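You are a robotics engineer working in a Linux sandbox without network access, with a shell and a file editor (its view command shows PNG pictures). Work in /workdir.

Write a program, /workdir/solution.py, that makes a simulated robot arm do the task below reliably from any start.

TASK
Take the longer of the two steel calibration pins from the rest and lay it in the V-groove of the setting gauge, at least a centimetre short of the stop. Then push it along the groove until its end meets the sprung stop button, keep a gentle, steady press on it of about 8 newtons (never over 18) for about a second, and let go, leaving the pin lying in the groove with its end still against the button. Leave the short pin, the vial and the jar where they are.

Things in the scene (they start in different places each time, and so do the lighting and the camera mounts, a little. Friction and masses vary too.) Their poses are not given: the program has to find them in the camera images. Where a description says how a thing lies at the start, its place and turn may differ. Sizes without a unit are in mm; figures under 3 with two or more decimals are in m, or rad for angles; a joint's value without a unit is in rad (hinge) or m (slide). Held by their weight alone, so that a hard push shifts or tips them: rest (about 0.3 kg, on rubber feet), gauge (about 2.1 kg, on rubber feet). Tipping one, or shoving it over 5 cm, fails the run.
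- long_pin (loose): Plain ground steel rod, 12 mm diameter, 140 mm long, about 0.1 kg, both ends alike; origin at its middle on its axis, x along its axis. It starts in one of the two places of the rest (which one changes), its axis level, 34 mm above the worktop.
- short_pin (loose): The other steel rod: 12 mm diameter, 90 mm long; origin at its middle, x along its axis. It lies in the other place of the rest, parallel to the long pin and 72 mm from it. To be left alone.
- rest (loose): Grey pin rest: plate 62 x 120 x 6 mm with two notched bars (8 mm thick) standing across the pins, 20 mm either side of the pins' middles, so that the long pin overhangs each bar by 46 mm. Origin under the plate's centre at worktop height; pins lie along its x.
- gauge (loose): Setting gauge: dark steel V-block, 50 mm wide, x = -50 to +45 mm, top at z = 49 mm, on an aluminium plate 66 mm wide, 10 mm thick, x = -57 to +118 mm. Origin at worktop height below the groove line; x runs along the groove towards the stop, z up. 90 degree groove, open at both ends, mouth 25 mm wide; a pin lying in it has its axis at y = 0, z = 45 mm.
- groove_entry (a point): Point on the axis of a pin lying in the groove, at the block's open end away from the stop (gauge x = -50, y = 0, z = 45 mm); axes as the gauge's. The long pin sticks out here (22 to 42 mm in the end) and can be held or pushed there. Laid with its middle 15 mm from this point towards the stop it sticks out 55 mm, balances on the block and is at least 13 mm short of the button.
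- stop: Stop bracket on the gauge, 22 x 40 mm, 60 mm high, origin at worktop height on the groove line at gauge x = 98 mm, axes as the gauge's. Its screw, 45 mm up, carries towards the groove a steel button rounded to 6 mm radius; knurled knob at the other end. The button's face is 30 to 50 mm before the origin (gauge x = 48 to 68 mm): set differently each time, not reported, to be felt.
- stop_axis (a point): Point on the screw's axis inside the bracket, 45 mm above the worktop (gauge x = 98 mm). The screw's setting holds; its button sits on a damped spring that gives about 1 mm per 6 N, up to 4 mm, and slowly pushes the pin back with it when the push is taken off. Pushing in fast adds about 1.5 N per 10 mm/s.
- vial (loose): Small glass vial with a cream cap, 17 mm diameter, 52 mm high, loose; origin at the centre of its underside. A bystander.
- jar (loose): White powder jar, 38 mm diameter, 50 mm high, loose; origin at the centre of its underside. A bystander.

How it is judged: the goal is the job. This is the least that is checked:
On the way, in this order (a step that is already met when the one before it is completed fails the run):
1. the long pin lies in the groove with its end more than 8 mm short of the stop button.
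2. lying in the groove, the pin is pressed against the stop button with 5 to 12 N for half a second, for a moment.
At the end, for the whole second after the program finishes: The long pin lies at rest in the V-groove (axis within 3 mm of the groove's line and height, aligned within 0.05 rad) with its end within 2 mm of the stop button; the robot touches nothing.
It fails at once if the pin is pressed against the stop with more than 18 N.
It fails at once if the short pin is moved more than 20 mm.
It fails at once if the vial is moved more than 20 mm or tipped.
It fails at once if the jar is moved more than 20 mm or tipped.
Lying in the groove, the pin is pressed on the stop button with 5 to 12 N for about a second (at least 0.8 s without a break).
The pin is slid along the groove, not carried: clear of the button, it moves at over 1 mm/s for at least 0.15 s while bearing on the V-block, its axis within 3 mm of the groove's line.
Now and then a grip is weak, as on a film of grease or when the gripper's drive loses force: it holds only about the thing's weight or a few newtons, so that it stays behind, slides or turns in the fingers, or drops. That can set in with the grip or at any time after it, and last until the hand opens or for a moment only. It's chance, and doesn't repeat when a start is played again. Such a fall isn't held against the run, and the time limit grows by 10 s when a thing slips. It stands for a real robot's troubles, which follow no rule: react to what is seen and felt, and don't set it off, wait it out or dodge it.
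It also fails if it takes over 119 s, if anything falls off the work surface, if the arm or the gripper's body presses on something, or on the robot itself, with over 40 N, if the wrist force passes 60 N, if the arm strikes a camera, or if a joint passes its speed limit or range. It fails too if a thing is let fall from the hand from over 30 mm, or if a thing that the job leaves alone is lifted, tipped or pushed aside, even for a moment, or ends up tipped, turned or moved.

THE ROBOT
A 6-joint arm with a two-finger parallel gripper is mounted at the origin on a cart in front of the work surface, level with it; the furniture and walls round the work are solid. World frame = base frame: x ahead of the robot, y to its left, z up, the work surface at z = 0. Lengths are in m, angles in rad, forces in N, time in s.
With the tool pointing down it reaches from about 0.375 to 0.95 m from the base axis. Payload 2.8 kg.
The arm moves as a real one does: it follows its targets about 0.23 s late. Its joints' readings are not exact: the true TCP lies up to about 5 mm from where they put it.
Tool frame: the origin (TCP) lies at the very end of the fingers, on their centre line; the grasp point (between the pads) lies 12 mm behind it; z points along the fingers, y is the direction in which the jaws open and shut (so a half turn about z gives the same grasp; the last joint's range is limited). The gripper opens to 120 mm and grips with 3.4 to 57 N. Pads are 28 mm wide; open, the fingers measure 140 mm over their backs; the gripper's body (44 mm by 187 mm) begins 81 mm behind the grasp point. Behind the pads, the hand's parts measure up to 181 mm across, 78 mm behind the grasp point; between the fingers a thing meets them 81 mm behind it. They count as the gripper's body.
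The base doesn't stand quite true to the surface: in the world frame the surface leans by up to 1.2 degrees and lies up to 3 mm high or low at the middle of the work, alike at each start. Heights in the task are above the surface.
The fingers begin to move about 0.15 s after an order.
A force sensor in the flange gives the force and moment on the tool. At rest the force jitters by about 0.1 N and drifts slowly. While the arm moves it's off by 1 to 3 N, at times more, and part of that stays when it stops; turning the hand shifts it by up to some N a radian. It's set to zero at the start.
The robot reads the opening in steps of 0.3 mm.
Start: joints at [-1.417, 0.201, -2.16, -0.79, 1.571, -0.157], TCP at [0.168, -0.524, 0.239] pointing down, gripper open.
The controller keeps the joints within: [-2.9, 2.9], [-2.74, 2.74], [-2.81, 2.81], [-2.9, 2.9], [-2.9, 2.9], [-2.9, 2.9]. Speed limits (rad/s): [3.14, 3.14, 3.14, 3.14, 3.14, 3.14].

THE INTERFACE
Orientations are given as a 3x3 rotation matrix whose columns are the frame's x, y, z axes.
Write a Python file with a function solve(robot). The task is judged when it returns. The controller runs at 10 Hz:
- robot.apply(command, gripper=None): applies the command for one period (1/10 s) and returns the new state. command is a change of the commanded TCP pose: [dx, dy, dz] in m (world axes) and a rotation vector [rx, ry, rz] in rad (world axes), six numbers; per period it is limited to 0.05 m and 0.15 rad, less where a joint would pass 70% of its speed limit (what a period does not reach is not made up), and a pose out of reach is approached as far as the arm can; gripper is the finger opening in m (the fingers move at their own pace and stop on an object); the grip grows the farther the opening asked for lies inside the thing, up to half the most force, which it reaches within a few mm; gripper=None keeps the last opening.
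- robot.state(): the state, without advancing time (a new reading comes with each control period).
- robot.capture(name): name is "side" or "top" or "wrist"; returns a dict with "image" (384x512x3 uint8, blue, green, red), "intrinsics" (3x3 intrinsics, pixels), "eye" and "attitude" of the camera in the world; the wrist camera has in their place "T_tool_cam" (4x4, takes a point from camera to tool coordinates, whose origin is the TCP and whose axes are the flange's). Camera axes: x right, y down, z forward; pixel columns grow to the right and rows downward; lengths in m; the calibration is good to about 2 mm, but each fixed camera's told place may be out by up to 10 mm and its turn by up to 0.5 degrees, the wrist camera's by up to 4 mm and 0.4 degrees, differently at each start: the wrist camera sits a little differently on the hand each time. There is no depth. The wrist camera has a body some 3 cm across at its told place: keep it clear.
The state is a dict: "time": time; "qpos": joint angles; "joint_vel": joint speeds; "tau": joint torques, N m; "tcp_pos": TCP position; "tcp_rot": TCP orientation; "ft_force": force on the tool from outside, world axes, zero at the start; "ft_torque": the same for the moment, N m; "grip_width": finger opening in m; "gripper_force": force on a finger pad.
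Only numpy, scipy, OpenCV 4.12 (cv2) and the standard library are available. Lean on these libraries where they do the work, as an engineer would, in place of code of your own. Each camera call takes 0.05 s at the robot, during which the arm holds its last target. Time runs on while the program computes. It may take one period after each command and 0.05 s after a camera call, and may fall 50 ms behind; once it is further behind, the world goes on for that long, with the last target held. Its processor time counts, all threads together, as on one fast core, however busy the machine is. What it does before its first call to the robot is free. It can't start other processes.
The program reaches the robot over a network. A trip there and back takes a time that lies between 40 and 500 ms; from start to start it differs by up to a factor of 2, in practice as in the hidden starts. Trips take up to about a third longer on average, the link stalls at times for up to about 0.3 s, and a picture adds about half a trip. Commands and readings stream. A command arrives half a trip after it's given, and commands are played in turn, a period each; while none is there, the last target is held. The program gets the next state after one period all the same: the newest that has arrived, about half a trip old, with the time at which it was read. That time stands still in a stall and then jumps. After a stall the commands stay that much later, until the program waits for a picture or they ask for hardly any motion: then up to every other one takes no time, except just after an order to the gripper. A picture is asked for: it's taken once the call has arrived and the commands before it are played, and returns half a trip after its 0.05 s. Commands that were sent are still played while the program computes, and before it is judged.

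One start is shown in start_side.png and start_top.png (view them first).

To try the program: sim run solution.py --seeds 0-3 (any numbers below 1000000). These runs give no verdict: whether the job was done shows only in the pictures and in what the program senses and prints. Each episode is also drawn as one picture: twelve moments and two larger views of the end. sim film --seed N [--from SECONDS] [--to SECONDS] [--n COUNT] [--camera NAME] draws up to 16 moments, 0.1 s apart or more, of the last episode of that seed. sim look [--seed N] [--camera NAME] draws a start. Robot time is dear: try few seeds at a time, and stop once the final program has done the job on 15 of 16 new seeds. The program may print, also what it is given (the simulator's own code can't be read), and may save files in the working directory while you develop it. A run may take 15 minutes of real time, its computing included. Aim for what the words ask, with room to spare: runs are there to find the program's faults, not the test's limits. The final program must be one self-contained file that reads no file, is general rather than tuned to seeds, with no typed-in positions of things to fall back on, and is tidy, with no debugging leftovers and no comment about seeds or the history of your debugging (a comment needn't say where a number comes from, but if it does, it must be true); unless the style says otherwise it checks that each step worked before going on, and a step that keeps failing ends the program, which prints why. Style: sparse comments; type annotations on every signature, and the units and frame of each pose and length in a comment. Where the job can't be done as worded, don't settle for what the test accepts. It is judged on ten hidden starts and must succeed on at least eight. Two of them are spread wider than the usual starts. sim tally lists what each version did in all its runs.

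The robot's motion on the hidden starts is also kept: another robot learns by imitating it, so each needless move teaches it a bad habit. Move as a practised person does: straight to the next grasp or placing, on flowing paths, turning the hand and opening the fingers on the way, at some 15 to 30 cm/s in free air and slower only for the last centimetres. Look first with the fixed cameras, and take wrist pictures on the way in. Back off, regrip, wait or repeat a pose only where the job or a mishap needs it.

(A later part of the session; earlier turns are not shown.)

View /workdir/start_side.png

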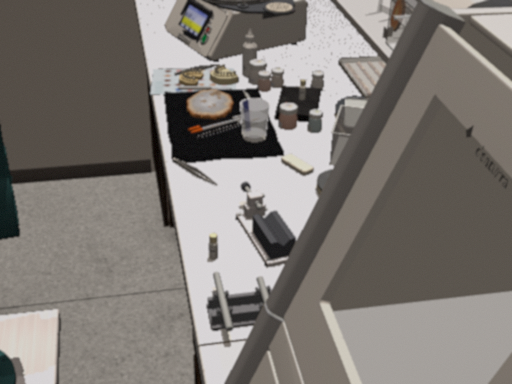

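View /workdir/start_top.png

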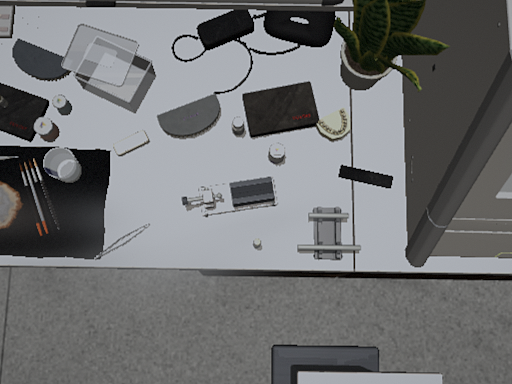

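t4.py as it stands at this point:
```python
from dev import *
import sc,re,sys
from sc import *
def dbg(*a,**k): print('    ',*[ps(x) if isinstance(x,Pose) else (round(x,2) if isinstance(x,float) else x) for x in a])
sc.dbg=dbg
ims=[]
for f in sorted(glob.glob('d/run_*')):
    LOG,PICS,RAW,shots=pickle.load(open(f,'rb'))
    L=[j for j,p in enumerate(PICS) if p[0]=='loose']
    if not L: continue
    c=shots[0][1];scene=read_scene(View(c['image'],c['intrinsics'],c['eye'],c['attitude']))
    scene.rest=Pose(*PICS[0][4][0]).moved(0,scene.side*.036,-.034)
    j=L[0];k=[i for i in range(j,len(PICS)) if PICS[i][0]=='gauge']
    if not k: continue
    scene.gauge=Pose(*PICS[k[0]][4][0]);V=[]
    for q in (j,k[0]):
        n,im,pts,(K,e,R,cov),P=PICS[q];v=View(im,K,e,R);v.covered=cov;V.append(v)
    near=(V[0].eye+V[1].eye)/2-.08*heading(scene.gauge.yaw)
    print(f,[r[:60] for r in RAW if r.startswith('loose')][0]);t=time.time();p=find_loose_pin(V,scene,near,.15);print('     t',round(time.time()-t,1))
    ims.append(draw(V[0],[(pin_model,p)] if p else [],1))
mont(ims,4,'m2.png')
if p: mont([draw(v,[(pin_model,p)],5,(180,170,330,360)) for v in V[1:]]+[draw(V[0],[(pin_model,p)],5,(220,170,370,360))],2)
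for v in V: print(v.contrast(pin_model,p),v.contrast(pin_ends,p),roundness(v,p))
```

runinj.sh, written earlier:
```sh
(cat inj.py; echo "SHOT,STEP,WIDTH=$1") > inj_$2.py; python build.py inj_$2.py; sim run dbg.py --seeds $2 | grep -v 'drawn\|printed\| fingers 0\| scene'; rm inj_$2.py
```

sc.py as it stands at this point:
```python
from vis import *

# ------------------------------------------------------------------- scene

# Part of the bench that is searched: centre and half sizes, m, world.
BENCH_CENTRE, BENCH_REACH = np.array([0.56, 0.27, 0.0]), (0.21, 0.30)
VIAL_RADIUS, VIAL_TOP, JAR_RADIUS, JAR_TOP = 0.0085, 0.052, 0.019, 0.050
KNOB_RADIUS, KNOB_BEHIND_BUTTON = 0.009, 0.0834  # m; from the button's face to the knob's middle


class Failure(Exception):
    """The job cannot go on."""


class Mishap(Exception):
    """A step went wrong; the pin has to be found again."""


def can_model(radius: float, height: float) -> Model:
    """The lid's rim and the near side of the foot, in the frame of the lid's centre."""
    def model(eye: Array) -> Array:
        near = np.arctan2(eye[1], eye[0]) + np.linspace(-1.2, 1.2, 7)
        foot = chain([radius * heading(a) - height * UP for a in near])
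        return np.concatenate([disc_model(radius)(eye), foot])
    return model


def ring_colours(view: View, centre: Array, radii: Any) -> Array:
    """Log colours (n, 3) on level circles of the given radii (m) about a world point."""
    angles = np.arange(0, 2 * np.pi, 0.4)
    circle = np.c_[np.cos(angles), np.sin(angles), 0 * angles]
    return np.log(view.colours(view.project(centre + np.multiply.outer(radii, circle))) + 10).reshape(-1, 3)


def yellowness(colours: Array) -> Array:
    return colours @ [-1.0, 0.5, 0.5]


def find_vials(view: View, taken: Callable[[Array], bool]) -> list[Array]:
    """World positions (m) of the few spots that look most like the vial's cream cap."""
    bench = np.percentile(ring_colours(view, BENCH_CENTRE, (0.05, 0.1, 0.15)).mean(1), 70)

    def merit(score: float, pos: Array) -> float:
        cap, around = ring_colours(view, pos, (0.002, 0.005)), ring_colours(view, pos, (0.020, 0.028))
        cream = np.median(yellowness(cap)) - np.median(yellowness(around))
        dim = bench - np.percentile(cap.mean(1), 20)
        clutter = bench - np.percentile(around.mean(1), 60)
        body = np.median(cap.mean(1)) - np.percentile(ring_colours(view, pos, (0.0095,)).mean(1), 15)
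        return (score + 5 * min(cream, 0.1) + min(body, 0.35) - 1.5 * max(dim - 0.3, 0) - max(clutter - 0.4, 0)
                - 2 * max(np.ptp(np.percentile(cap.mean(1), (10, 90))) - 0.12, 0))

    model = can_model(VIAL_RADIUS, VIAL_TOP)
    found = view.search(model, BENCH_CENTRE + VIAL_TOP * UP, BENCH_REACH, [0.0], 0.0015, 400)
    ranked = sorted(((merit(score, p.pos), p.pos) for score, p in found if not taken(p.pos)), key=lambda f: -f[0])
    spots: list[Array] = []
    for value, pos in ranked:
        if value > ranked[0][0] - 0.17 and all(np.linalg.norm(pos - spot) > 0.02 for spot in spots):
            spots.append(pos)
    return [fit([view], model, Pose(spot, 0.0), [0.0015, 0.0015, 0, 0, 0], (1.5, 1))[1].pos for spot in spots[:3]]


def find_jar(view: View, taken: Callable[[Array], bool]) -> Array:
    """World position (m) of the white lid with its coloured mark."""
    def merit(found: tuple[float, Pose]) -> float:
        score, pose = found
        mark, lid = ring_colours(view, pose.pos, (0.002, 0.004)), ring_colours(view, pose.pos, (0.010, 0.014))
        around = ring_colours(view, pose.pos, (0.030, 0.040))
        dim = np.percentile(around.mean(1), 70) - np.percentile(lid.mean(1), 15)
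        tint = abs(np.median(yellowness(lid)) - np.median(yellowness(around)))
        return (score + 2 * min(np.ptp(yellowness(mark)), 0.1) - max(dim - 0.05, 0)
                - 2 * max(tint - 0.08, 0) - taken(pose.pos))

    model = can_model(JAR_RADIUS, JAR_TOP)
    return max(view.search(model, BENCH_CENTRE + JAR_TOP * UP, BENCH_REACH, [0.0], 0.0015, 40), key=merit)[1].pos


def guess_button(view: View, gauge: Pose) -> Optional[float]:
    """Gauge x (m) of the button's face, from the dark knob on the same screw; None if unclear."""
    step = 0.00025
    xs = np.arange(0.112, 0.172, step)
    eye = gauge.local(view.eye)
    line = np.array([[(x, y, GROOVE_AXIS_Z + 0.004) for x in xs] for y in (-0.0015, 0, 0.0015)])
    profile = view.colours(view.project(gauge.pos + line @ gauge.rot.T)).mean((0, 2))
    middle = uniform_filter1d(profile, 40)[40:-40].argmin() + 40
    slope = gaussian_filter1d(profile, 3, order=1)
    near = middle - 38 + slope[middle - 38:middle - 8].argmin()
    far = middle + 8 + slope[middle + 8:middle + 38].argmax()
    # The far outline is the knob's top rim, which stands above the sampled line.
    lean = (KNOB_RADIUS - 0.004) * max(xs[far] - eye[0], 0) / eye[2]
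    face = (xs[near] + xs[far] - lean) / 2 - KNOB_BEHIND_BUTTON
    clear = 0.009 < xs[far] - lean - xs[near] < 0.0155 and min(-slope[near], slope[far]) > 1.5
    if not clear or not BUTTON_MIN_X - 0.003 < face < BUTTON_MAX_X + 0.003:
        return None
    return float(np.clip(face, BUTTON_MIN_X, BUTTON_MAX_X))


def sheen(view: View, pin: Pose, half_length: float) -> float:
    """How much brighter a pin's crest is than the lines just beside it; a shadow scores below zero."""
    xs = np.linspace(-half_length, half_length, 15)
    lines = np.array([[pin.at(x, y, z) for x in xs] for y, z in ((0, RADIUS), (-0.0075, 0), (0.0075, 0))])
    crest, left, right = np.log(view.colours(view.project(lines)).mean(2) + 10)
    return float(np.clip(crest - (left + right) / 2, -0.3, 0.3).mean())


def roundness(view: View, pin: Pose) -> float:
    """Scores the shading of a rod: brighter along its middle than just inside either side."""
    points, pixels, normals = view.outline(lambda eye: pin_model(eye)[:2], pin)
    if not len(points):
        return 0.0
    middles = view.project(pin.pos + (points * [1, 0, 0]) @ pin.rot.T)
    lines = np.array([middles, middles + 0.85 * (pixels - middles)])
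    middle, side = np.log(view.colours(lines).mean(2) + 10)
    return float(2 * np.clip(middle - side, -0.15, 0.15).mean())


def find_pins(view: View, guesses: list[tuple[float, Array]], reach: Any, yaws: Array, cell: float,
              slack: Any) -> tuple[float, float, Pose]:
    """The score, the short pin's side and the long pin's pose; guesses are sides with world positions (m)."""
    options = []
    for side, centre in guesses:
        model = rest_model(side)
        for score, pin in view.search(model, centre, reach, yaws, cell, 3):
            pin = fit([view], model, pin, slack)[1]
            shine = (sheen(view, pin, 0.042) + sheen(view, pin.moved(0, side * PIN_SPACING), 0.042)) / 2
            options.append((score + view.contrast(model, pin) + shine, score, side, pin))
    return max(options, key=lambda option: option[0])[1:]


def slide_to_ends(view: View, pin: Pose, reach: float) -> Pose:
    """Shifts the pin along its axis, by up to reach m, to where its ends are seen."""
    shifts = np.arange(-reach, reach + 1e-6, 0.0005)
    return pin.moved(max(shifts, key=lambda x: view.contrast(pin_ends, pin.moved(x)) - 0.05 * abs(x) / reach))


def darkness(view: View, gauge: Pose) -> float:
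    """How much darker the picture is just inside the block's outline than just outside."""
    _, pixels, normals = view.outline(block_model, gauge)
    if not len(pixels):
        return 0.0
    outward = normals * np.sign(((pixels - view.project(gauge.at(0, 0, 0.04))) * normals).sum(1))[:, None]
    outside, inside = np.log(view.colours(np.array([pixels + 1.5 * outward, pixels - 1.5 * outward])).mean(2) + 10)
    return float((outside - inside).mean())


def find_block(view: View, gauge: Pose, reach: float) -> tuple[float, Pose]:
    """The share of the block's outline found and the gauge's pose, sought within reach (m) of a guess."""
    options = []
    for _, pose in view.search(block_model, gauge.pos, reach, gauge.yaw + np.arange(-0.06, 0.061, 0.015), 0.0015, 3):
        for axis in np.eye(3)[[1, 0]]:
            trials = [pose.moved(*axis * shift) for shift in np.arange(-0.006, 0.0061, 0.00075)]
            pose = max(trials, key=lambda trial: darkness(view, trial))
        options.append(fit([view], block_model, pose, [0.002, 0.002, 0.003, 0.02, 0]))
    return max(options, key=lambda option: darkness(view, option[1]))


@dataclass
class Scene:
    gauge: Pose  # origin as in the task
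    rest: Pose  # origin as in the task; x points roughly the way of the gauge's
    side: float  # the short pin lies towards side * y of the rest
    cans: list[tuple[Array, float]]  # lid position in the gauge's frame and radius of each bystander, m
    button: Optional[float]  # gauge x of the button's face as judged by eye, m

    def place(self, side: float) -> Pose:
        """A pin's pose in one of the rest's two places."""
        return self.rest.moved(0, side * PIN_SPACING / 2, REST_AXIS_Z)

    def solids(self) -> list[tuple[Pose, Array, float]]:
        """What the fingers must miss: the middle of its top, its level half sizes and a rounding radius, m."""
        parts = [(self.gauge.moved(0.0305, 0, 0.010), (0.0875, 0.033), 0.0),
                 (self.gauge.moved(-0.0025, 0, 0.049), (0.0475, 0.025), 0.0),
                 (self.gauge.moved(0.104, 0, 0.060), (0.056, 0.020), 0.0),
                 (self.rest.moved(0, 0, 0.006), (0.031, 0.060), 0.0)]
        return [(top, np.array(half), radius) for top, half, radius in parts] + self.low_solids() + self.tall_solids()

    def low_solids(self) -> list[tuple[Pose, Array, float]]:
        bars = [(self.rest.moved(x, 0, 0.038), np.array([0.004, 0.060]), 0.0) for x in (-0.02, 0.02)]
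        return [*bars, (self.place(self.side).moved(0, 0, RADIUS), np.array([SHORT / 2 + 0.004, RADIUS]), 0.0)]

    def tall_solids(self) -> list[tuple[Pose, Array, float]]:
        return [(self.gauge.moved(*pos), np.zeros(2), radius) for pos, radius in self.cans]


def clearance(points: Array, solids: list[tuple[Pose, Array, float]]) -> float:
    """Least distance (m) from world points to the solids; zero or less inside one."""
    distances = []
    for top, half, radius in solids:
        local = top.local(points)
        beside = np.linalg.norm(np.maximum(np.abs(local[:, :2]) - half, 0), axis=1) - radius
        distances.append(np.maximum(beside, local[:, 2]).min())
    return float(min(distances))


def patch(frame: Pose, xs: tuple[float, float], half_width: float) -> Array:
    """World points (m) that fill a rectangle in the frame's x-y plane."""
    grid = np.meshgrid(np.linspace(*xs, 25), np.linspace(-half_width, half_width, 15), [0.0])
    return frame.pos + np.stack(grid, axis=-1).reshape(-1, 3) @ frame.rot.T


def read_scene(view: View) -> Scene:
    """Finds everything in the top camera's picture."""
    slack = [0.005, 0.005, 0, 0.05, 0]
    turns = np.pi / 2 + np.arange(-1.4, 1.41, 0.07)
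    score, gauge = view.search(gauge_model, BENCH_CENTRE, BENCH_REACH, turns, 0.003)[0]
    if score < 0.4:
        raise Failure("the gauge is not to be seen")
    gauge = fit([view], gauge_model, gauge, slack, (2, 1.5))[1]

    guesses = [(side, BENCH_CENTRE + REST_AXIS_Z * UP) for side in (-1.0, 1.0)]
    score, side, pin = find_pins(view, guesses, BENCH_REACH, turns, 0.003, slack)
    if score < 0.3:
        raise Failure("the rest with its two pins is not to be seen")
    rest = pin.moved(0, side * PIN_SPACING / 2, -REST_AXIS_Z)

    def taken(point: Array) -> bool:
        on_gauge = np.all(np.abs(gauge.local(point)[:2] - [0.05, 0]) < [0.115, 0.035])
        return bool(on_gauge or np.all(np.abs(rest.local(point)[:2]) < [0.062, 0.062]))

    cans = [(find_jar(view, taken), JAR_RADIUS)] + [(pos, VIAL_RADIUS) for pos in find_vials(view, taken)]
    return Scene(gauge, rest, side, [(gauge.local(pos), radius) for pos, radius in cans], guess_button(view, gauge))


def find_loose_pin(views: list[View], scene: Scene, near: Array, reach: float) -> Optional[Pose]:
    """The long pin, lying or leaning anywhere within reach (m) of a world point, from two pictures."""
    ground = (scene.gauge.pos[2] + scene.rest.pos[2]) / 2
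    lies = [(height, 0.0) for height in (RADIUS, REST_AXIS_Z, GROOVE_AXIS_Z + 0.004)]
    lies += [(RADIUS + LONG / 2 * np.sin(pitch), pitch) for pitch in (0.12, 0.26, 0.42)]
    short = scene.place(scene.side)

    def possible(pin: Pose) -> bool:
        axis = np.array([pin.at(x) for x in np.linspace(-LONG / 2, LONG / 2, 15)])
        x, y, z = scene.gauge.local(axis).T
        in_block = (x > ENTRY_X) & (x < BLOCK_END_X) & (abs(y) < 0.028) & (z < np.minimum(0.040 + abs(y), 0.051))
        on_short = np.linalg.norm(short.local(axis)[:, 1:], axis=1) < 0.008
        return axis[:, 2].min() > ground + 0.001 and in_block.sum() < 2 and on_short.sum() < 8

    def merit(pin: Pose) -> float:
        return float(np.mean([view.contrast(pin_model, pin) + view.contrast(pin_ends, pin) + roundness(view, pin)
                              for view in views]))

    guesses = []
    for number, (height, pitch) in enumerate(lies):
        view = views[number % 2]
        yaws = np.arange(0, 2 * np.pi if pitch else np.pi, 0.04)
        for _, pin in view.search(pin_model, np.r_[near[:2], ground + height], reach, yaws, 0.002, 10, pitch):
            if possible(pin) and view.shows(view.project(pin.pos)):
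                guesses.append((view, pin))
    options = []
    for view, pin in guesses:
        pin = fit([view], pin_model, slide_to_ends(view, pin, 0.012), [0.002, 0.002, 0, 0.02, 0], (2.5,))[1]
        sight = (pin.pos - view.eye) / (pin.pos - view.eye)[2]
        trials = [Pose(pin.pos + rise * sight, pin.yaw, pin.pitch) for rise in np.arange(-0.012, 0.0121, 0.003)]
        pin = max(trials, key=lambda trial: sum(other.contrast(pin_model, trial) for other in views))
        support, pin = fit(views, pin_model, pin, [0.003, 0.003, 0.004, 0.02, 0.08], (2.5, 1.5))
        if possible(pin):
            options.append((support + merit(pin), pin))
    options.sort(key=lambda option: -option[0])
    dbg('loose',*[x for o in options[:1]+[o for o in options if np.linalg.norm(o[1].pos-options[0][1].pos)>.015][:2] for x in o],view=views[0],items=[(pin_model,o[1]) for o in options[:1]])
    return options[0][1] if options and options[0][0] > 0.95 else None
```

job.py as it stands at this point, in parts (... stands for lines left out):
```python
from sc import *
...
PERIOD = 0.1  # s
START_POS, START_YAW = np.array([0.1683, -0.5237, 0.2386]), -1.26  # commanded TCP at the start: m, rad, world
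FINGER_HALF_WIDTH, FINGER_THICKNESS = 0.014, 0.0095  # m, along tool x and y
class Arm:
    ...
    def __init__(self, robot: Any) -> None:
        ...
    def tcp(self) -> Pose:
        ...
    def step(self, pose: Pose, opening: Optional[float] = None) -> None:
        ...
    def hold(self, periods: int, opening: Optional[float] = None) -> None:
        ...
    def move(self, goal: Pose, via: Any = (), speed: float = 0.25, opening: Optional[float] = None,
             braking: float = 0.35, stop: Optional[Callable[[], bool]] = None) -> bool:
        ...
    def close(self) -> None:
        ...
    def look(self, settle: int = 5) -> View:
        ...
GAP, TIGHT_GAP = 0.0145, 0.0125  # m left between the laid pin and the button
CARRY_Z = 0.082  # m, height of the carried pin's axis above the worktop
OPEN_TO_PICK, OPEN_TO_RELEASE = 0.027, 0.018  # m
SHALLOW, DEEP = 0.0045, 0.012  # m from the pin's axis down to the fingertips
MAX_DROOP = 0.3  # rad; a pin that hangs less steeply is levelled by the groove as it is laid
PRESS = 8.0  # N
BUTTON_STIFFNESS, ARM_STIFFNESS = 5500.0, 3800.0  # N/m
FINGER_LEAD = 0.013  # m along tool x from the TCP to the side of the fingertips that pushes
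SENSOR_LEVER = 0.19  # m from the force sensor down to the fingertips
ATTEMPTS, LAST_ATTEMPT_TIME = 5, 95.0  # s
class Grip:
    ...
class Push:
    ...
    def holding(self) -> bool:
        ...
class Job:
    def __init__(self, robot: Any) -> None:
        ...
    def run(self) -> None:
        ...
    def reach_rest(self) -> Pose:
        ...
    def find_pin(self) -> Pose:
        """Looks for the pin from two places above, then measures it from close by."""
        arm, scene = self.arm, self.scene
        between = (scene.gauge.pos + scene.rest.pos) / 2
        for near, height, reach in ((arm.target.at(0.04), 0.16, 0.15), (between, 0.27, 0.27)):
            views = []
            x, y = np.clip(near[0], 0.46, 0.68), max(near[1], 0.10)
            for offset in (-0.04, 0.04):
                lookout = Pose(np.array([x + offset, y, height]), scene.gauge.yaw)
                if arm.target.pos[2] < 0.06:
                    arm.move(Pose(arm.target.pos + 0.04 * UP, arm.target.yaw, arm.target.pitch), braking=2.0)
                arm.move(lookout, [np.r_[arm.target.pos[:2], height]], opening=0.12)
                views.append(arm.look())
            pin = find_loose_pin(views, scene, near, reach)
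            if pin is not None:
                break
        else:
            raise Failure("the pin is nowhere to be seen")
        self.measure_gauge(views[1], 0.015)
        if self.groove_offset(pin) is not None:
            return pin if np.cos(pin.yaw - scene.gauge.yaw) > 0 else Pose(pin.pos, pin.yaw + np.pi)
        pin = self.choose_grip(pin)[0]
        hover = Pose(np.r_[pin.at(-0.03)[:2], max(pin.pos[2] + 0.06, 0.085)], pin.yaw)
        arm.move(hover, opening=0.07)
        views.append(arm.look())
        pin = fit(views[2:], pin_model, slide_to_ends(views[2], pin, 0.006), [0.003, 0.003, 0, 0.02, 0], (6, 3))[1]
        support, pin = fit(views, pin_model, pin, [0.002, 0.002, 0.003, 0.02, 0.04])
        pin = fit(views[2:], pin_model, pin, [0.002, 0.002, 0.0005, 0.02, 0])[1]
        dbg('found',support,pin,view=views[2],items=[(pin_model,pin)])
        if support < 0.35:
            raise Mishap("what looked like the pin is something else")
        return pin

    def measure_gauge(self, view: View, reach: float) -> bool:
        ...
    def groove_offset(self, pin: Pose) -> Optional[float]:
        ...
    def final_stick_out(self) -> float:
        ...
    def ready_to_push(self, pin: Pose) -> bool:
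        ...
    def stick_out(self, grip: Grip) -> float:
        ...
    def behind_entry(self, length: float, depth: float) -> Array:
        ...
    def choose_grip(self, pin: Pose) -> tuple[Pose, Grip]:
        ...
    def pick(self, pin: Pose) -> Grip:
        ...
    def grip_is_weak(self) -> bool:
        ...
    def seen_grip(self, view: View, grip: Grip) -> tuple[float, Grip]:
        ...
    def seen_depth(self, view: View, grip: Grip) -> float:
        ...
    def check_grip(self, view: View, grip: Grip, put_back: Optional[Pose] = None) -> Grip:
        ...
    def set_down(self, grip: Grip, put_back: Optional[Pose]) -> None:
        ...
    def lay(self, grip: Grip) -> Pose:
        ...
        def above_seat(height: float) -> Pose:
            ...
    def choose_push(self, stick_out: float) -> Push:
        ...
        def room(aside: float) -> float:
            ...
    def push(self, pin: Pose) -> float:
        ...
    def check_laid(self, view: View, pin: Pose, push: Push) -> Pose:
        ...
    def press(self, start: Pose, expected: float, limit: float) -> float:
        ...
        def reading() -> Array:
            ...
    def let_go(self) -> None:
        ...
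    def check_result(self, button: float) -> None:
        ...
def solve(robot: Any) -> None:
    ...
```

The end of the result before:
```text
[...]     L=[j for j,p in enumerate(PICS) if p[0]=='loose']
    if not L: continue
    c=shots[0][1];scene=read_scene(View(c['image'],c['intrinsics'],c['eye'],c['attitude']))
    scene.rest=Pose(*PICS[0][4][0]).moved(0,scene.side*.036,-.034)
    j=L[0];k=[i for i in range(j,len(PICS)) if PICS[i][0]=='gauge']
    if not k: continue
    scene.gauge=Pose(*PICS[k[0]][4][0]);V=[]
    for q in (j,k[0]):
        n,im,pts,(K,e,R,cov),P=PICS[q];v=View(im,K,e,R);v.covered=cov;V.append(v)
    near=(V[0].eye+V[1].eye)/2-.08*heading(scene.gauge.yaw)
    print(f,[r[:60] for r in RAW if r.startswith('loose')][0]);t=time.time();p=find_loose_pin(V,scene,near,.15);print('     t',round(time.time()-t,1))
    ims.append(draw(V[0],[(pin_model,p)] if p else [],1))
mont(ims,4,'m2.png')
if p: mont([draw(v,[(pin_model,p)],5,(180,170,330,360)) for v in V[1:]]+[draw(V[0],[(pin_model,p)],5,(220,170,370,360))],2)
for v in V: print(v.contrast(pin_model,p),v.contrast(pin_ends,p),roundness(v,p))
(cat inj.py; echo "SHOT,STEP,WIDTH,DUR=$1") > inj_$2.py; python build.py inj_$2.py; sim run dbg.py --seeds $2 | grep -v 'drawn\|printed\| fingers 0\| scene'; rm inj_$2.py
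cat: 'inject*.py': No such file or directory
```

```bash
cd /workdir && sed -n 290,320p job.py; cat inj.py dev.py; python t4.py; sim tally
```

```text
        return self.check_grip(arm.look(0), grip, grasp)

    def grip_is_weak(self) -> bool:
        return self.arm.state["gripper_force"] < 10 or self.arm.state["grip_width"] < 0.009

    def seen_grip(self, view: View, grip: Grip) -> tuple[float, Grip]:
        """The share of the held pin's outline that was found, and the grip with the droop seen."""
        view = view.seen_from(self.arm.tcp)
        model = shifted(pin_model, np.array([LONG / 2 - grip.from_tail, 0, 0]))
        guesses = [Pose((grip.depth - sink) * UP, 0.0, -droop)
                   for sink in (0, 0.003, 0.007) for droop in np.arange(0, 1.5, 0.06)]
        guess = max(guesses, key=lambda pose: view.contrast(model, pose) + 0.05 * pose.pitch)
        support, seen = fit([view], model, guess, [0.0002, 0.0005, 0.003, 0.005, 0.1])
        dbg('held',support,seen,view.contrast(model,seen),self.arm.state['gripper_force'],view=view,items=[(model,seen)])
        return support, Grip(grip.from_tail, grip.depth, max(-seen.pitch, 0.0))

    def seen_depth(self, view: View, grip: Grip) -> float:
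        """The grip's depth (m) as the pin's near end shows it; the sides look too narrow against dark things."""
        tail = shifted(lambda eye: pin_ends(eye)[:4], np.array([LONG / 2 - grip.from_tail, 0, 0]))
        support, seen = fit([view.seen_from(self.arm.tcp)], tail, Pose(grip.depth * UP, 0.0, -grip.droop),
                            [0, 0.0005, 0.005, 0, 0], (7, 3))
        dbg('tail',support,grip.depth*1e3,seen.pos*1e3)
        return min(seen.pos[2], grip.depth + 0.0005) if support > 0.5 else grip.depth - 0.001

    def check_grip(self, view: View, grip: Grip, put_back: Optional[Pose] = None) -> Grip:
        """The grip as it now is. A pin that is not safely held is set down, at put_back if given."""
        arm = self.arm
        if arm.state["grip_width"] < 0.009:
            arm.hold(1, OPEN_TO_PICK)
            raise Mishap("the pin slipped out of the fingers")
        support, seen = self.seen_grip(view, grip)

DEV_ATTEMPTS=3
_apply=Rec.apply
def apply(s,c,g=None):
    if not hasattr(s,'ph'): s.ph=0;s.n=0;s.shot0=0
    if s.ph==0 and LOG and LOG[-1][2]['gripper_force']>1: s.ph=1;s.shot0=len(s.shots)
    if s.ph==1:
        k=len(s.shots)-s.shot0
        if k>=SHOT:
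            s.n+=1
            if s.n>STEP: s.ph=2;print('INJECT',len(LOG))
    if s.ph==2:
        if g is not None and g>.015: s.ph=3
        else:
            s.m=getattr(s,"m",0)+1;g=WIDTH if s.m<=DUR else 0.0
    return _apply(s,c,g)
Rec.apply=apply
import pickle,glob,time,cv2,numpy as np
from vis import *
np.set_printoptions(precision=1,suppress=True,linewidth=200)
def draw(v,items,f=3,box=None):
    im=cv2.resize(v.image.astype('uint8'),None,fx=f,fy=f,interpolation=cv2.INTER_CUBIC)
    for k,(m,p) in enumerate(items):
        pts,_=sample(m(p.local(v.eye)),0.005)
        for u in v.project(p.pos+pts@p.rot.T):
            cv2.circle(im,tuple(np.round((u+.5)*f-.5).astype(int).tolist()),1,[(0,0,255),(0,200,0),(255,0,0),(255,0,255),(0,200,255)][k%5],-1)
    return im if box is None else im[int(box[1]*f):int(box[3]*f),int(box[0]*f):int(box[2]*f)]
def mont(ims,n,name='m.png'):
    ims=ims+[ims[0]*0]*(-len(ims)%n)
    cv2.imwrite(name,np.vstack([np.hstack(ims[i:i+n]) for i in range(0,len(ims),n)]))
def ps(p): return f"{p.pos*1e3} {np.degrees(p.yaw):.1f} {np.degrees(p.pitch):.1f}"
d/run_6206751.pkl loose 1.943 <[530.9 344.3  44.4] 81.3 0.3> 1.942 <[530.9 344
     loose 2.07 [530.9 344.1  44.4] 81.3 0.4 1.68 [528.3 327.6  44.4] 81.3 0.3 1.43 [536.7 382.4  44.6] 81.4 -0.2
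     t 2.5
d/run_6210342.pkl loose 1.606 <[481.7 291.9  45.2] 73.2 -0.8> 1.602 <[481.7 29
     loose 1.75 [481.7 291.9  45.2] 73.2 -0.9 1.34 [370.3 240.4   2.7] 89.5 0.6 1.23 [370.2 263.3   2.2] 89.8 -0.6
     t 2.8
d/run_6230000.pkl loose 1.731 <[542.1 349.7  44. ] 77.6 0.1> 1.728 <[542.1 349
     loose 1.89 [542.1 349.8  44. ] 77.6 0.0 1.47 [538.6 333.7  43.8] 77.6 0.0 1.46 [548.7 379.6  43.9] 77.6 1.0
     t 2.4
d/run_6243941.pkl loose 1.982 <[426.3 277.2  47.7] 78.3 0.1> 1.979 <[426.3 277
     loose 2.18 [426.3 277.3  47.7] 78.3 0.2 1.41 [429.9 294.7  47.8] 78.4 -0.3 0.45 [292.8 170.9  35.6] 56.0 -0.3
     t 2.3
d/run_6685270.pkl loose 1.624 <[624.9 178.6  33. ] 109.5 0.1> 0.9102 <[693.2 1
     loose 1.83 [624.9 178.6  33. ] 109.5 0.1 1.03 [691.9 198.6  45.1] 102.3 4.6 0.94 [690.9 196.7  49.4] 100.9 0.1
     t 3.9
d/run_6728814.pkl loose 1.77 <[495.1 218.2   6.2] 89.1 -0.7> 1.769 <[495.1 218
     loose 1.81 [495.7 218.5  12.1] 89.0 2.8 1.1 [495.  190.5   8.9] 88.7 5.5 1.1 [399.9 289.3  39.3] 90.3 -0.9
     t 4.1
d/run_6755915.pkl loose 1.072 <[466.  361.3  42.9] 83.3 -9.4> 1.049 <[429.9 21
     loose 1.12 [429.7 219.5   8.9] 91.8 1.7 1.07 [437.1 221.8  43.4] 92.0 0.9 1.07 [437.1 221.8  43.4] 92.0 0.9
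     t 2.9
0.36394819617271423 0.04045509546995163 0.1059834435582161
0.3754269480705261 0.019252419471740723 0.032239608466625214
version 1, cap.py: 2 runs, on seeds 0-1; peak wrist force 0 N, highest fall 0 mm, largest shift of a thing to be left alone 0 mm
version 2, ex.py: 1 runs, on seeds 0; peak wrist force 1 N, highest fall 0 mm, largest shift of a thing to be left alone 0 mm
version 3, dbg.py: 2 runs, on seeds 0-1; peak wrist force 7 N, highest fall 0 mm, largest shift of a thing to be left alone 1 mm
version 4, dbg.py: 8 runs, on seeds 2-9; peak wrist force 19 N, highest fall 0 mm, largest shift of a thing to be left alone 4 mm
version 5, dbg.py: 4 runs, on seeds 10-13; peak wrist force 15 N, highest fall 2 mm, largest shift of a thing to be left alone 0 mm
version 6, dbg.py: 12 runs, on seeds 11-22; peak wrist force 17 N, highest fall 1 mm, largest shift of a thing to be left alone 1 mm
version 7, dbg.py: 1 runs, on seeds 23; peak wrist force 10 N, highest fall 0 mm, largest shift of a thing to be left alone 0 mm
version 8, dbg.py: 1 runs, on seeds 24; peak wrist force 9 N, highest fall 1 mm, largest shift of a thing to be left alone 79 mm
version 9, dbg.py: 1 runs, on seeds 25; peak wrist force 2 N, highest fall 23 mm, largest shift of a thing to be left alone 0 mm
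The program as it stands hasn't run.
```

View /workdir/m.png

View /workdir/m2.png

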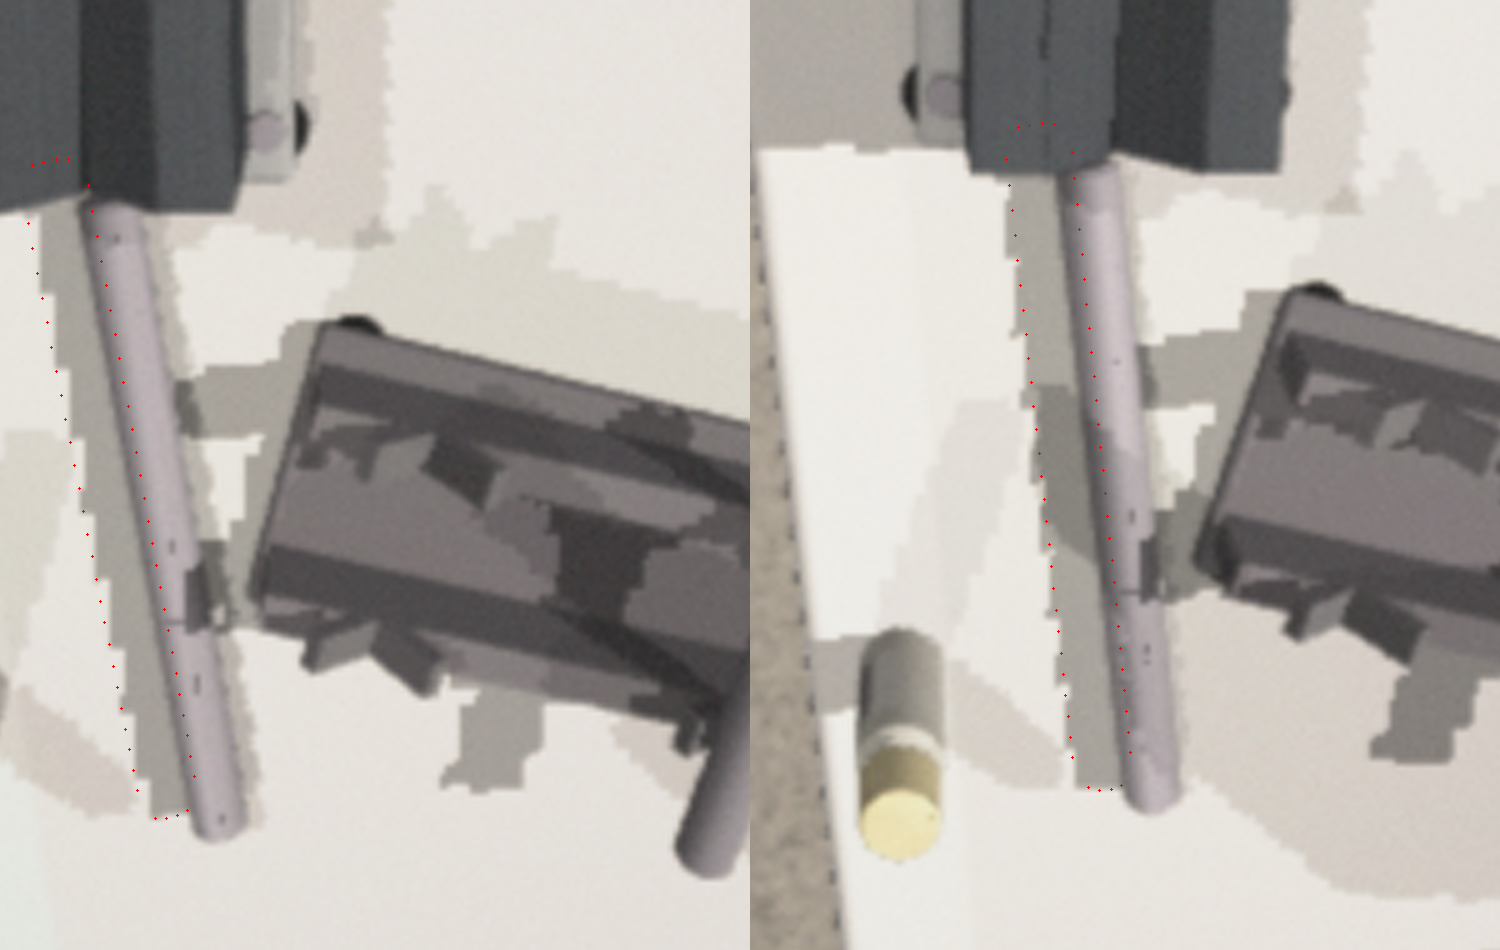

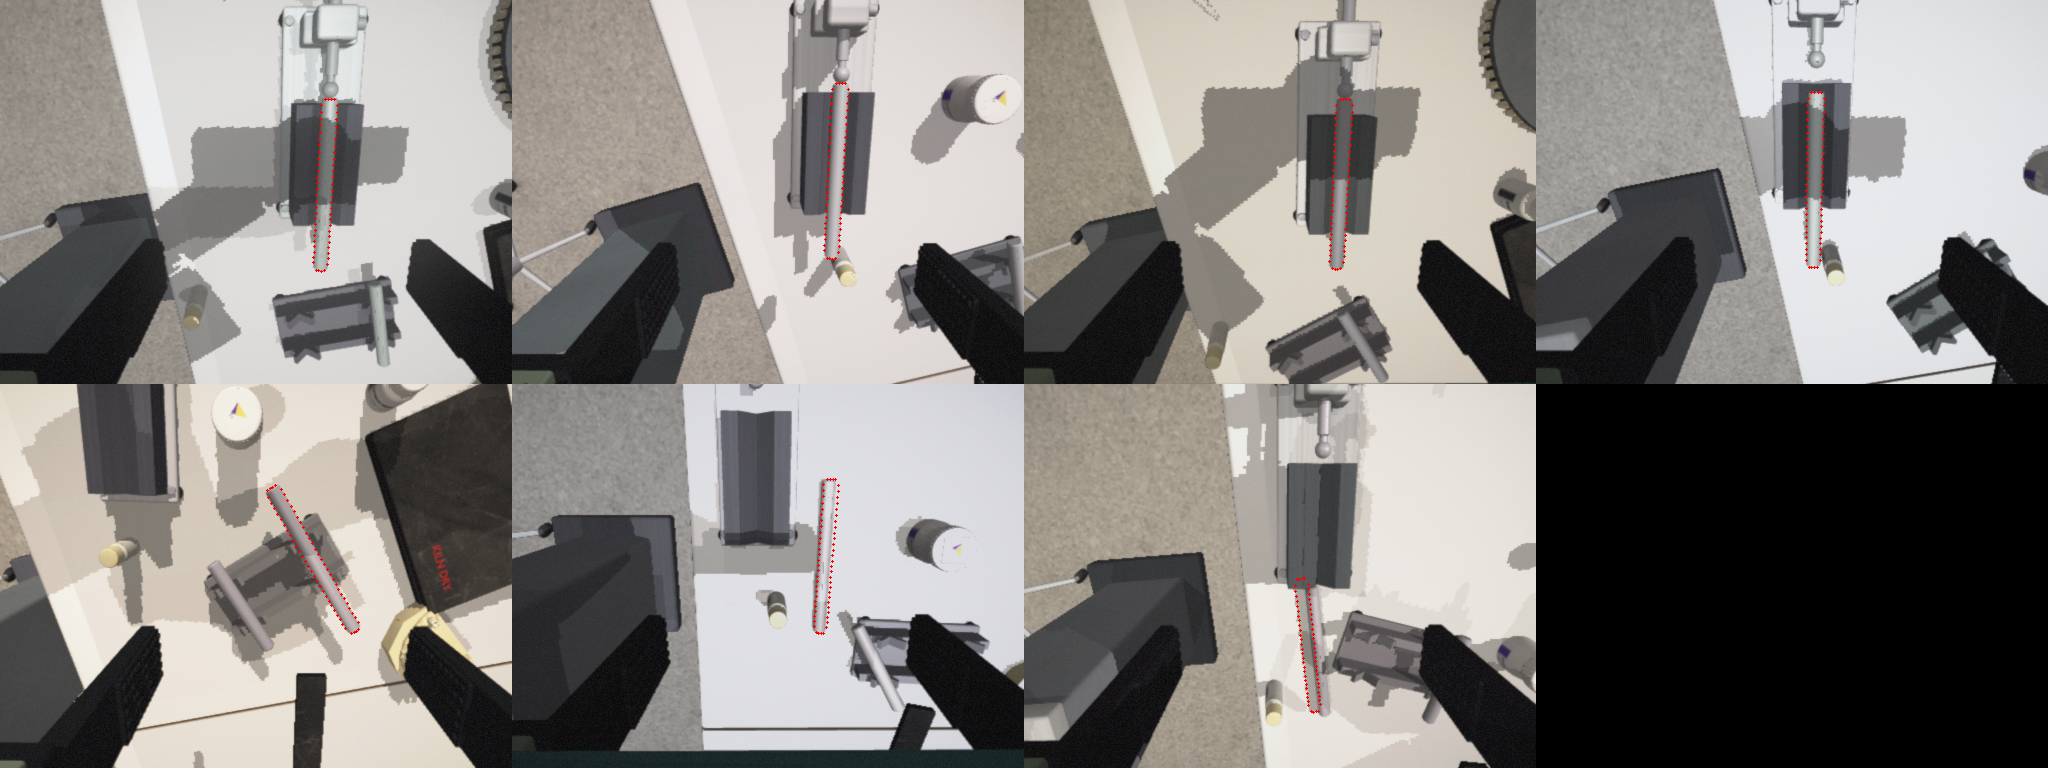

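```bash
cd /workdir && python - <<'E'
s=open('sc.py').read()
a=s.index('def roundness'); b=s.index('def find_pins')
s=s[:a]+'''def roundness(view: View, pin: Pose) -> float:
    """Scores the shading across a rod, which is brightest inside its outline; a shadow is flat."""
    side = np.cross(pin.rot[:, 0], view.eye - pin.pos)
    axis = np.array([pin.at(x) for x in np.linspace(-0.06, 0.06, 25)])
    shares = np.array([-0.75, -0.5, -0.25, 0, 0.25, 0.5, 0.75])
    pixels = view.project(axis + np.multiply.outer(shares * RADIUS / np.linalg.norm(side), side)[:, None])
    shades = np.log(view.colours(pixels).mean(2) + 10)
    bulge = (shades[1:-1] - (shades[:-2] + shades[2:]) / 2)
    return float((20 * np.clip(np.median(bulge, axis=0), -0.02, 0.02) * view.shows(pixels[3])).mean())


'''+s[b:]
a=s.index('    guesses = []\n    for number');
s=s[:a]+'''    def refined(view: View, pin: Pose) -> tuple[float, Pose]:
        pin = fit([view], pin_model, slide_to_ends(view, pin, 0.012), [0.002, 0.002, 0, 0.02, 0], (2.5,))[1]
        sight = (pin.pos - view.eye) / (pin.pos - view.eye)[2]
        trials = [Pose(pin.pos + rise * sight, pin.yaw, pin.pitch) for rise in np.arange(-0.012, 0.0121, 0.003)]
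        pin = max(trials, key=lambda trial: sum(other.contrast(pin_model, trial) for other in views))
        support, pin = fit(views, pin_model, pin, [0.003, 0.003, 0.004, 0.02, 0.08], (2.5, 1.5))
        return (support + merit(pin) if possible(pin) else 0.0), pin

    options = []
    for number, (height, pitch) in enumerate(lies):
        view = views[number % 2]
        yaws = np.arange(0, 2 * np.pi if pitch else np.pi, 0.04)
        for _, pin in view.search(pin_model, np.r_[near[:2], ground + height], reach, yaws, 0.002, 10, pitch):
            if possible(pin) and view.shows(view.project(pin.pos)):
                options.append(refined(view, pin))
    options.sort(key=lambda option: -option[0])
    # A pin's shadow has a sharper outline than the pin beside it.
    options += [refined(views[0], pin.moved(0, y)) for _, pin in options[:3] for y in (-0.012, -0.008, 0.008, 0.012)]
    options.sort(key=lambda option: -option[0])
    dbg('loose',*[x for o in options[:1]+[o for o in options if np.linalg.norm(o[1].pos-options[0][1].pos)>.007][:2] for x in (*o,[round(roundness(v,o[1]),2) for v in views])],view=views[0],items=[(pin_model,o[1]) for o in options[:1]])
    return options[0][1] if options and options[0][0] > 0.95 else None
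'''
open('sc.py','w').write(s)
E
python t4.py
```

```text
d/run_6206751.pkl loose 1.943 <[530.9 344.3  44.4] 81.3 0.3> 1.942 <[530.9 344
     loose 2.11 [530.9 344.1  44.4] 81.3 0.4 [0.28, 0.24] 1.72 [528.3 327.6  44.4] 81.3 0.3 [0.24, 0.21] 1.68 [532.5 354.5  44.6] 81.3 0.1 [0.3, 0.24]
     t 2.8
d/run_6210342.pkl loose 1.606 <[481.7 291.9  45.2] 73.2 -0.8> 1.602 <[481.7 29
     loose 1.89 [481.7 291.9  45.2] 73.2 -0.9 [0.4, 0.4] 1.42 [479.7 285.2  45.4] 73.1 -1.1 [0.4, 0.4] 1.41 [370.3 240.4   2.7] 89.5 0.6 [0.17, 0.0]
     t 3.1
d/run_6230000.pkl loose 1.731 <[542.1 349.7  44. ] 77.6 0.1> 1.728 <[542.1 349
     loose 1.94 [542.1 349.8  44. ] 77.6 0.0 [0.34, 0.27] 1.51 [538.6 333.7  43.8] 77.6 0.0 [0.3, 0.25] 1.46 [548.7 379.6  43.9] 77.6 1.0 [0.19, 0.17]
     t 3.1
d/run_6243941.pkl loose 1.982 <[426.3 277.2  47.7] 78.3 0.1> 1.979 <[426.3 277
     loose 2.27 [426.3 277.3  47.7] 78.3 0.2 [0.4, 0.38] 1.74 [424.  266.1  47.9] 78.3 0.1 [0.35, 0.33] 1.73 [424.  266.1  47.9] 78.3 0.1 [0.35, 0.33]
     t 2.8
d/run_6685270.pkl loose 1.624 <[624.9 178.6  33. ] 109.5 0.1> 0.9102 <[693.2 1
     loose 1.98 [624.9 178.6  33. ] 109.5 0.1 [0.37, 0.39] 1.42 [627.3 169.5  29.6] 108.5 4.1 [0.37, 0.39] 1.22 [625.2 173.5  27.2] 291.2 6.9 [0.35, 0.38]
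     t 4.6
d/run_6728814.pkl loose 1.77 <[495.1 218.2   6.2] 89.1 -0.7> 1.769 <[495.1 218
     loose 1.97 [495.7 218.5  12.1] 89.0 2.8 [0.37, 0.4] 1.32 [495.5 204.   12.6] 89.0 0.9 [0.36, 0.35] 1.22 [495.  190.5   8.9] 88.7 5.5 [0.33, 0.32]
     t 4.3
d/run_6755915.pkl loose 1.072 <[466.  361.3  42.9] 83.3 -9.4> 1.049 <[429.9 21
     loose 1.81 [439.  211.9   6.4] 92.3 0.5 [0.31, 0.37] 1.2 [437.1 221.8  43.4] 92.0 0.9 [0.28, 0.13] 1.2 [448.8 219.2  41.2] 92.2 0.6 [0.12, 0.2]
     t 3.1
0.4375155568122864 0.16028133034706116 0.30579009652137756
0.4115229547023773 0.13421757519245148 0.3703024983406067
```

```bash
cd /workdir && python - <<'E'
s=open('sc.py').read()
s=s.replace('''def find_loose_pin(views: list[View], scene: Scene, near: Array, reach: float) -> Optional[Pose]:
    """The long pin, lying or leaning anywhere within reach (m) of a world point, from two pictures."""
    ground = (scene.gauge.pos[2] + scene.rest.pos[2]) / 2
''','''def settled(pin: Pose, scene: Scene) -> Pose:
    """A pin with nothing to lean on lies level on the bench."""
    footprint = patch(pin, (-LONG / 2, LONG / 2), RADIUS) * [1, 1, 0]
    if clearance(footprint, scene.solids()) <= 0:
        return pin
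    height = scene.ground(pin.pos) + RADIUS
    return Pose(np.r_[pin.pos[:2], np.clip(pin.pos[2], height - 0.001, height + 0.002)], pin.yaw)


def find_loose_pin(views: list[View], scene: Scene, near: Array, reach: float) -> tuple[float, Pose]:
    """A score and the pose of the long pin, lying or leaning within reach (m) of a world point."""
    ground = scene.ground(near)
''')
s=s.replace('''    def solids(self)''','''    def ground(self, point: Array) -> float:
        """World z (m) of the worktop near a world point, from the heights at which gauge and rest stand."""
        stands = np.array([self.gauge.pos, self.rest.pos])
        return float(np.average(stands[:, 2], weights=1 / (0.01 + np.linalg.norm(stands - point, axis=1))))

    def solids(self)''',1)
s=s.replace("    return options[0][1] if options and options[0][0] > 0.95 else None\n","    return max(options, key=lambda option: option[0], default=(0.0, short))\n")
s=s.replace("""(-0.012, -0.008, 0.008, 0.012)]
    options.sort(key=lambda option: -option[0])
    dbg('loose',""","""(-0.012, -0.008, 0.008, 0.012)]
    dbg(options.sort(key=lambda option: -option[0]) or 'loose',""")
s=s.replace("bulge = (shades[1:-1] - (shades[:-2] + shades[2:]) / 2)","bulge = shades[1:-1] - (shades[:-2] + shades[2:]) / 2")
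open('sc.py','w').write(s)
s=open('job.py').read()
s=s.replace("for near, height, reach in ((arm.target.at(0.04), 0.16, 0.15), (between, 0.27, 0.27)):","for near, height, reach, enough in ((arm.target.at(0.04), 0.16, 0.15, 1.45), (between, 0.27, 0.27, 1.1)):")
s=s.replace("""            pin = find_loose_pin(views, scene, near, reach)
            if pin is not None:
""","""            score, pin = find_loose_pin(views, scene, near, reach)
            if score > enough:
""")
s=s.replace("pin = self.choose_grip(pin)[0]","pin = self.choose_grip(settled(pin, scene))[0]")
s=s.replace("pin = fit(views[2:], pin_model, pin, [0.002, 0.002, 0.0005, 0.02, 0])[1]","pin = fit(views[2:], pin_model, settled(pin, scene), [0.002, 0.002, 0.0005, 0.02, 0])[1]")
open('job.py','w').write(s)
E
grep -n "'loose'" sc.py | cut -c1-100; bash runinj.sh 1,6,0.014,3 25; bash runinj.sh 1,3,0.0119,999 24
```

```text
273:    dbg(options.sort(key=lambda option: -option[0]) or 'loose',*[x for o in options[:1]+[o for o
seed 25: ran (41.97 s, 4.74 s of it while the program computed)
  peaks (forces smoothed over 0.04 s; joint_speed as a share of its limit): {'wrist_N': 37.16, 'joint_speed': 0.27}
    [5.4/43] pin 0.9395 <[486.8 216.5  33. ] 70.1 0.0> -1 [12.3  0.4 -1. ]
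    [5.4/43] grip 0.023 0.012
    [8.8/69] held 0.9679 <[-0.   0.2 13. ] 0.0 -0.2> 0.6078 28.5
    [8.8/69] tail 1 12 [ 0.   0.  13.1]
    INJECT 75
    [10.8/84] gauge 0.9795 <[443.8 342.    1. ] 85.2 0.0> [ 1.6 -0.3  1. ] 0.654
    Mishap: the pin slipped out of the fingers.
    [15.1/115] loose 2.066 <[425.2 211.    8. ] 80.6 1.1> [0.38, 0.4] 1.461 <[422.9 207.5  22.9] 82.6 16.1> [0.36, 0.24] 1.299 <[423.7 221.1  35.6] 81.2 3.1> [0.37, -0.02]
    [15.1/115] gauge 0.9956 <[443.5 342.5   1.1] 85.3 0.0> [0.5 0.4 0.1] 0.7037
    [20.8/132] found 0.9024 <[425.6 209.9   7.1] 80.7 0.0>
    [20.8/132] grip 0.008 0.0045
    [24.4/162] held 0.9582 <[-0.1 -0.   2.9] -0.1 -2.2> 0.6762 28.5
    [24.4/162] tail 1 4.5 [0.  0.1 3.2]
    [26.4/177] gauge 0.881 <[444.3 341.9   1.2] 85.2 0.0> [-0.5 -0.9  0. ] 0.5907
    [26.4/177] held 0.9306 <[-0.1 -0.   2.7] -0.0 -14.5> 0.6376 28.5
    [26.4/177] tail 1 3.174 [0.  0.  2.2]
    [29.8/204] laid Push(depth=0.002, overlap=-0.004, aside=0.0, over_top=False) 0.9933 [ 0.9 -0.  -0.1] 0.05559 0.00034
    [33.6/236] touch 0.854 1.579 1.458 1.935
    [35.0/250] pressed 8.324 8.506 2.469 14
    [36.8/268] gauge 0.9405 <[444.3 343.    2.7] 85.1 0.0> [1.1 0.1 1.5] 0.5767
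    [36.8/268] final 0.9886 felt 0.04896 ball 0.04816 guess 0.048 [ 0.2 -0.2 -0. ]
    Done: the pin lies in the groove against the button.
    d/run_7157267.pkl
1 run
seed 24: ran (45.78 s, 5.38 s of it while the program computed)
  peaks (forces smoothed over 0.04 s; joint_speed as a share of its limit): {'wrist_N': 9.19, 'joint_speed': 0.3}
    [5.6/45] pin 0.7368 <[627.2 124.3  31.1] 86.5 0.0> 1 [ 10.8 -15.5  -2. ]
    [5.6/45] grip 0.023 0.012
    [9.1/72] held 0.7857 <[ 0.   0.1 10.5] -0.1 -5.7> 0.5677 28.5
    [9.1/72] tail 0.8889 12 [ 0.   0.1 10.6]
    INJECT 75
    [10.8/83] held 0.9664 <[ 0.  -0.   3.4] 0.4 -58.3> 0.5855 1.112
    Mishap: the pin turned in a weak grip and was set down.
    [17.8/140] loose 2.119 <[527.9 238.1   5.2] 88.8 -0.7> [0.4, 0.38] 1.465 <[462.6 296.1   4.7] 89.6 1.9> [0.34, 0.34] 1.448 <[525.7 235.1  16.5] 90.8 12.1> [0.4, 0.4]
    [17.8/140] gauge 0.986 <[435.  289.4  -0.1] 90.1 0.0> [ 2.3 -0.8 -0.1] 0.9392
    [23.9/154] found 0.7943 <[527.4 237.4   5.2] 88.9 0.0>
    [23.9/154] grip 0.032 0.0045
    [27.4/183] held 0.6975 <[ 0.  -0.1  4.8] -0.1 -13.5> 0.5435 28.49
    [27.4/183] tail 0.8889 4.5 [ 0.  -0.2  4.8]
    [29.6/199] gauge 0.8819 <[435.6 288.8   0.6] 89.9 0.0> [-0.6 -0.7  0.7] 0.5347
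    [29.6/199] held 0.9437 <[ 0.  -0.1  1.6] -0.5 -5.8> 0.6518 28.49
    [29.6/199] tail 0.8889 4.807 [ 0.   0.1 -0.5]
    [33.4/230] laid Push(depth=0.004, overlap=-0.004, aside=0.0, over_top=False) 0.7586 [ 0.1 -0.3 -0. ] 0.04891 0.00034
    [37.4/264] touch 0.3407 1.892 1.908 2.069
    [38.8/278] pressed 8.357 8.706 1.949 14
    [40.5/296] gauge 0.9246 <[436.2 289.8   1.6] 89.9 0.0> [ 1.  -0.6  1. ] 0.606
    [40.5/296] final 0.6562 felt 0.06006 ball 0.05966 guess 0.05963 [-0.2  0.1 -0. ]
    Done: the pin lies in the groove against the button.
    d/run_7207695.pkl
1 run
```

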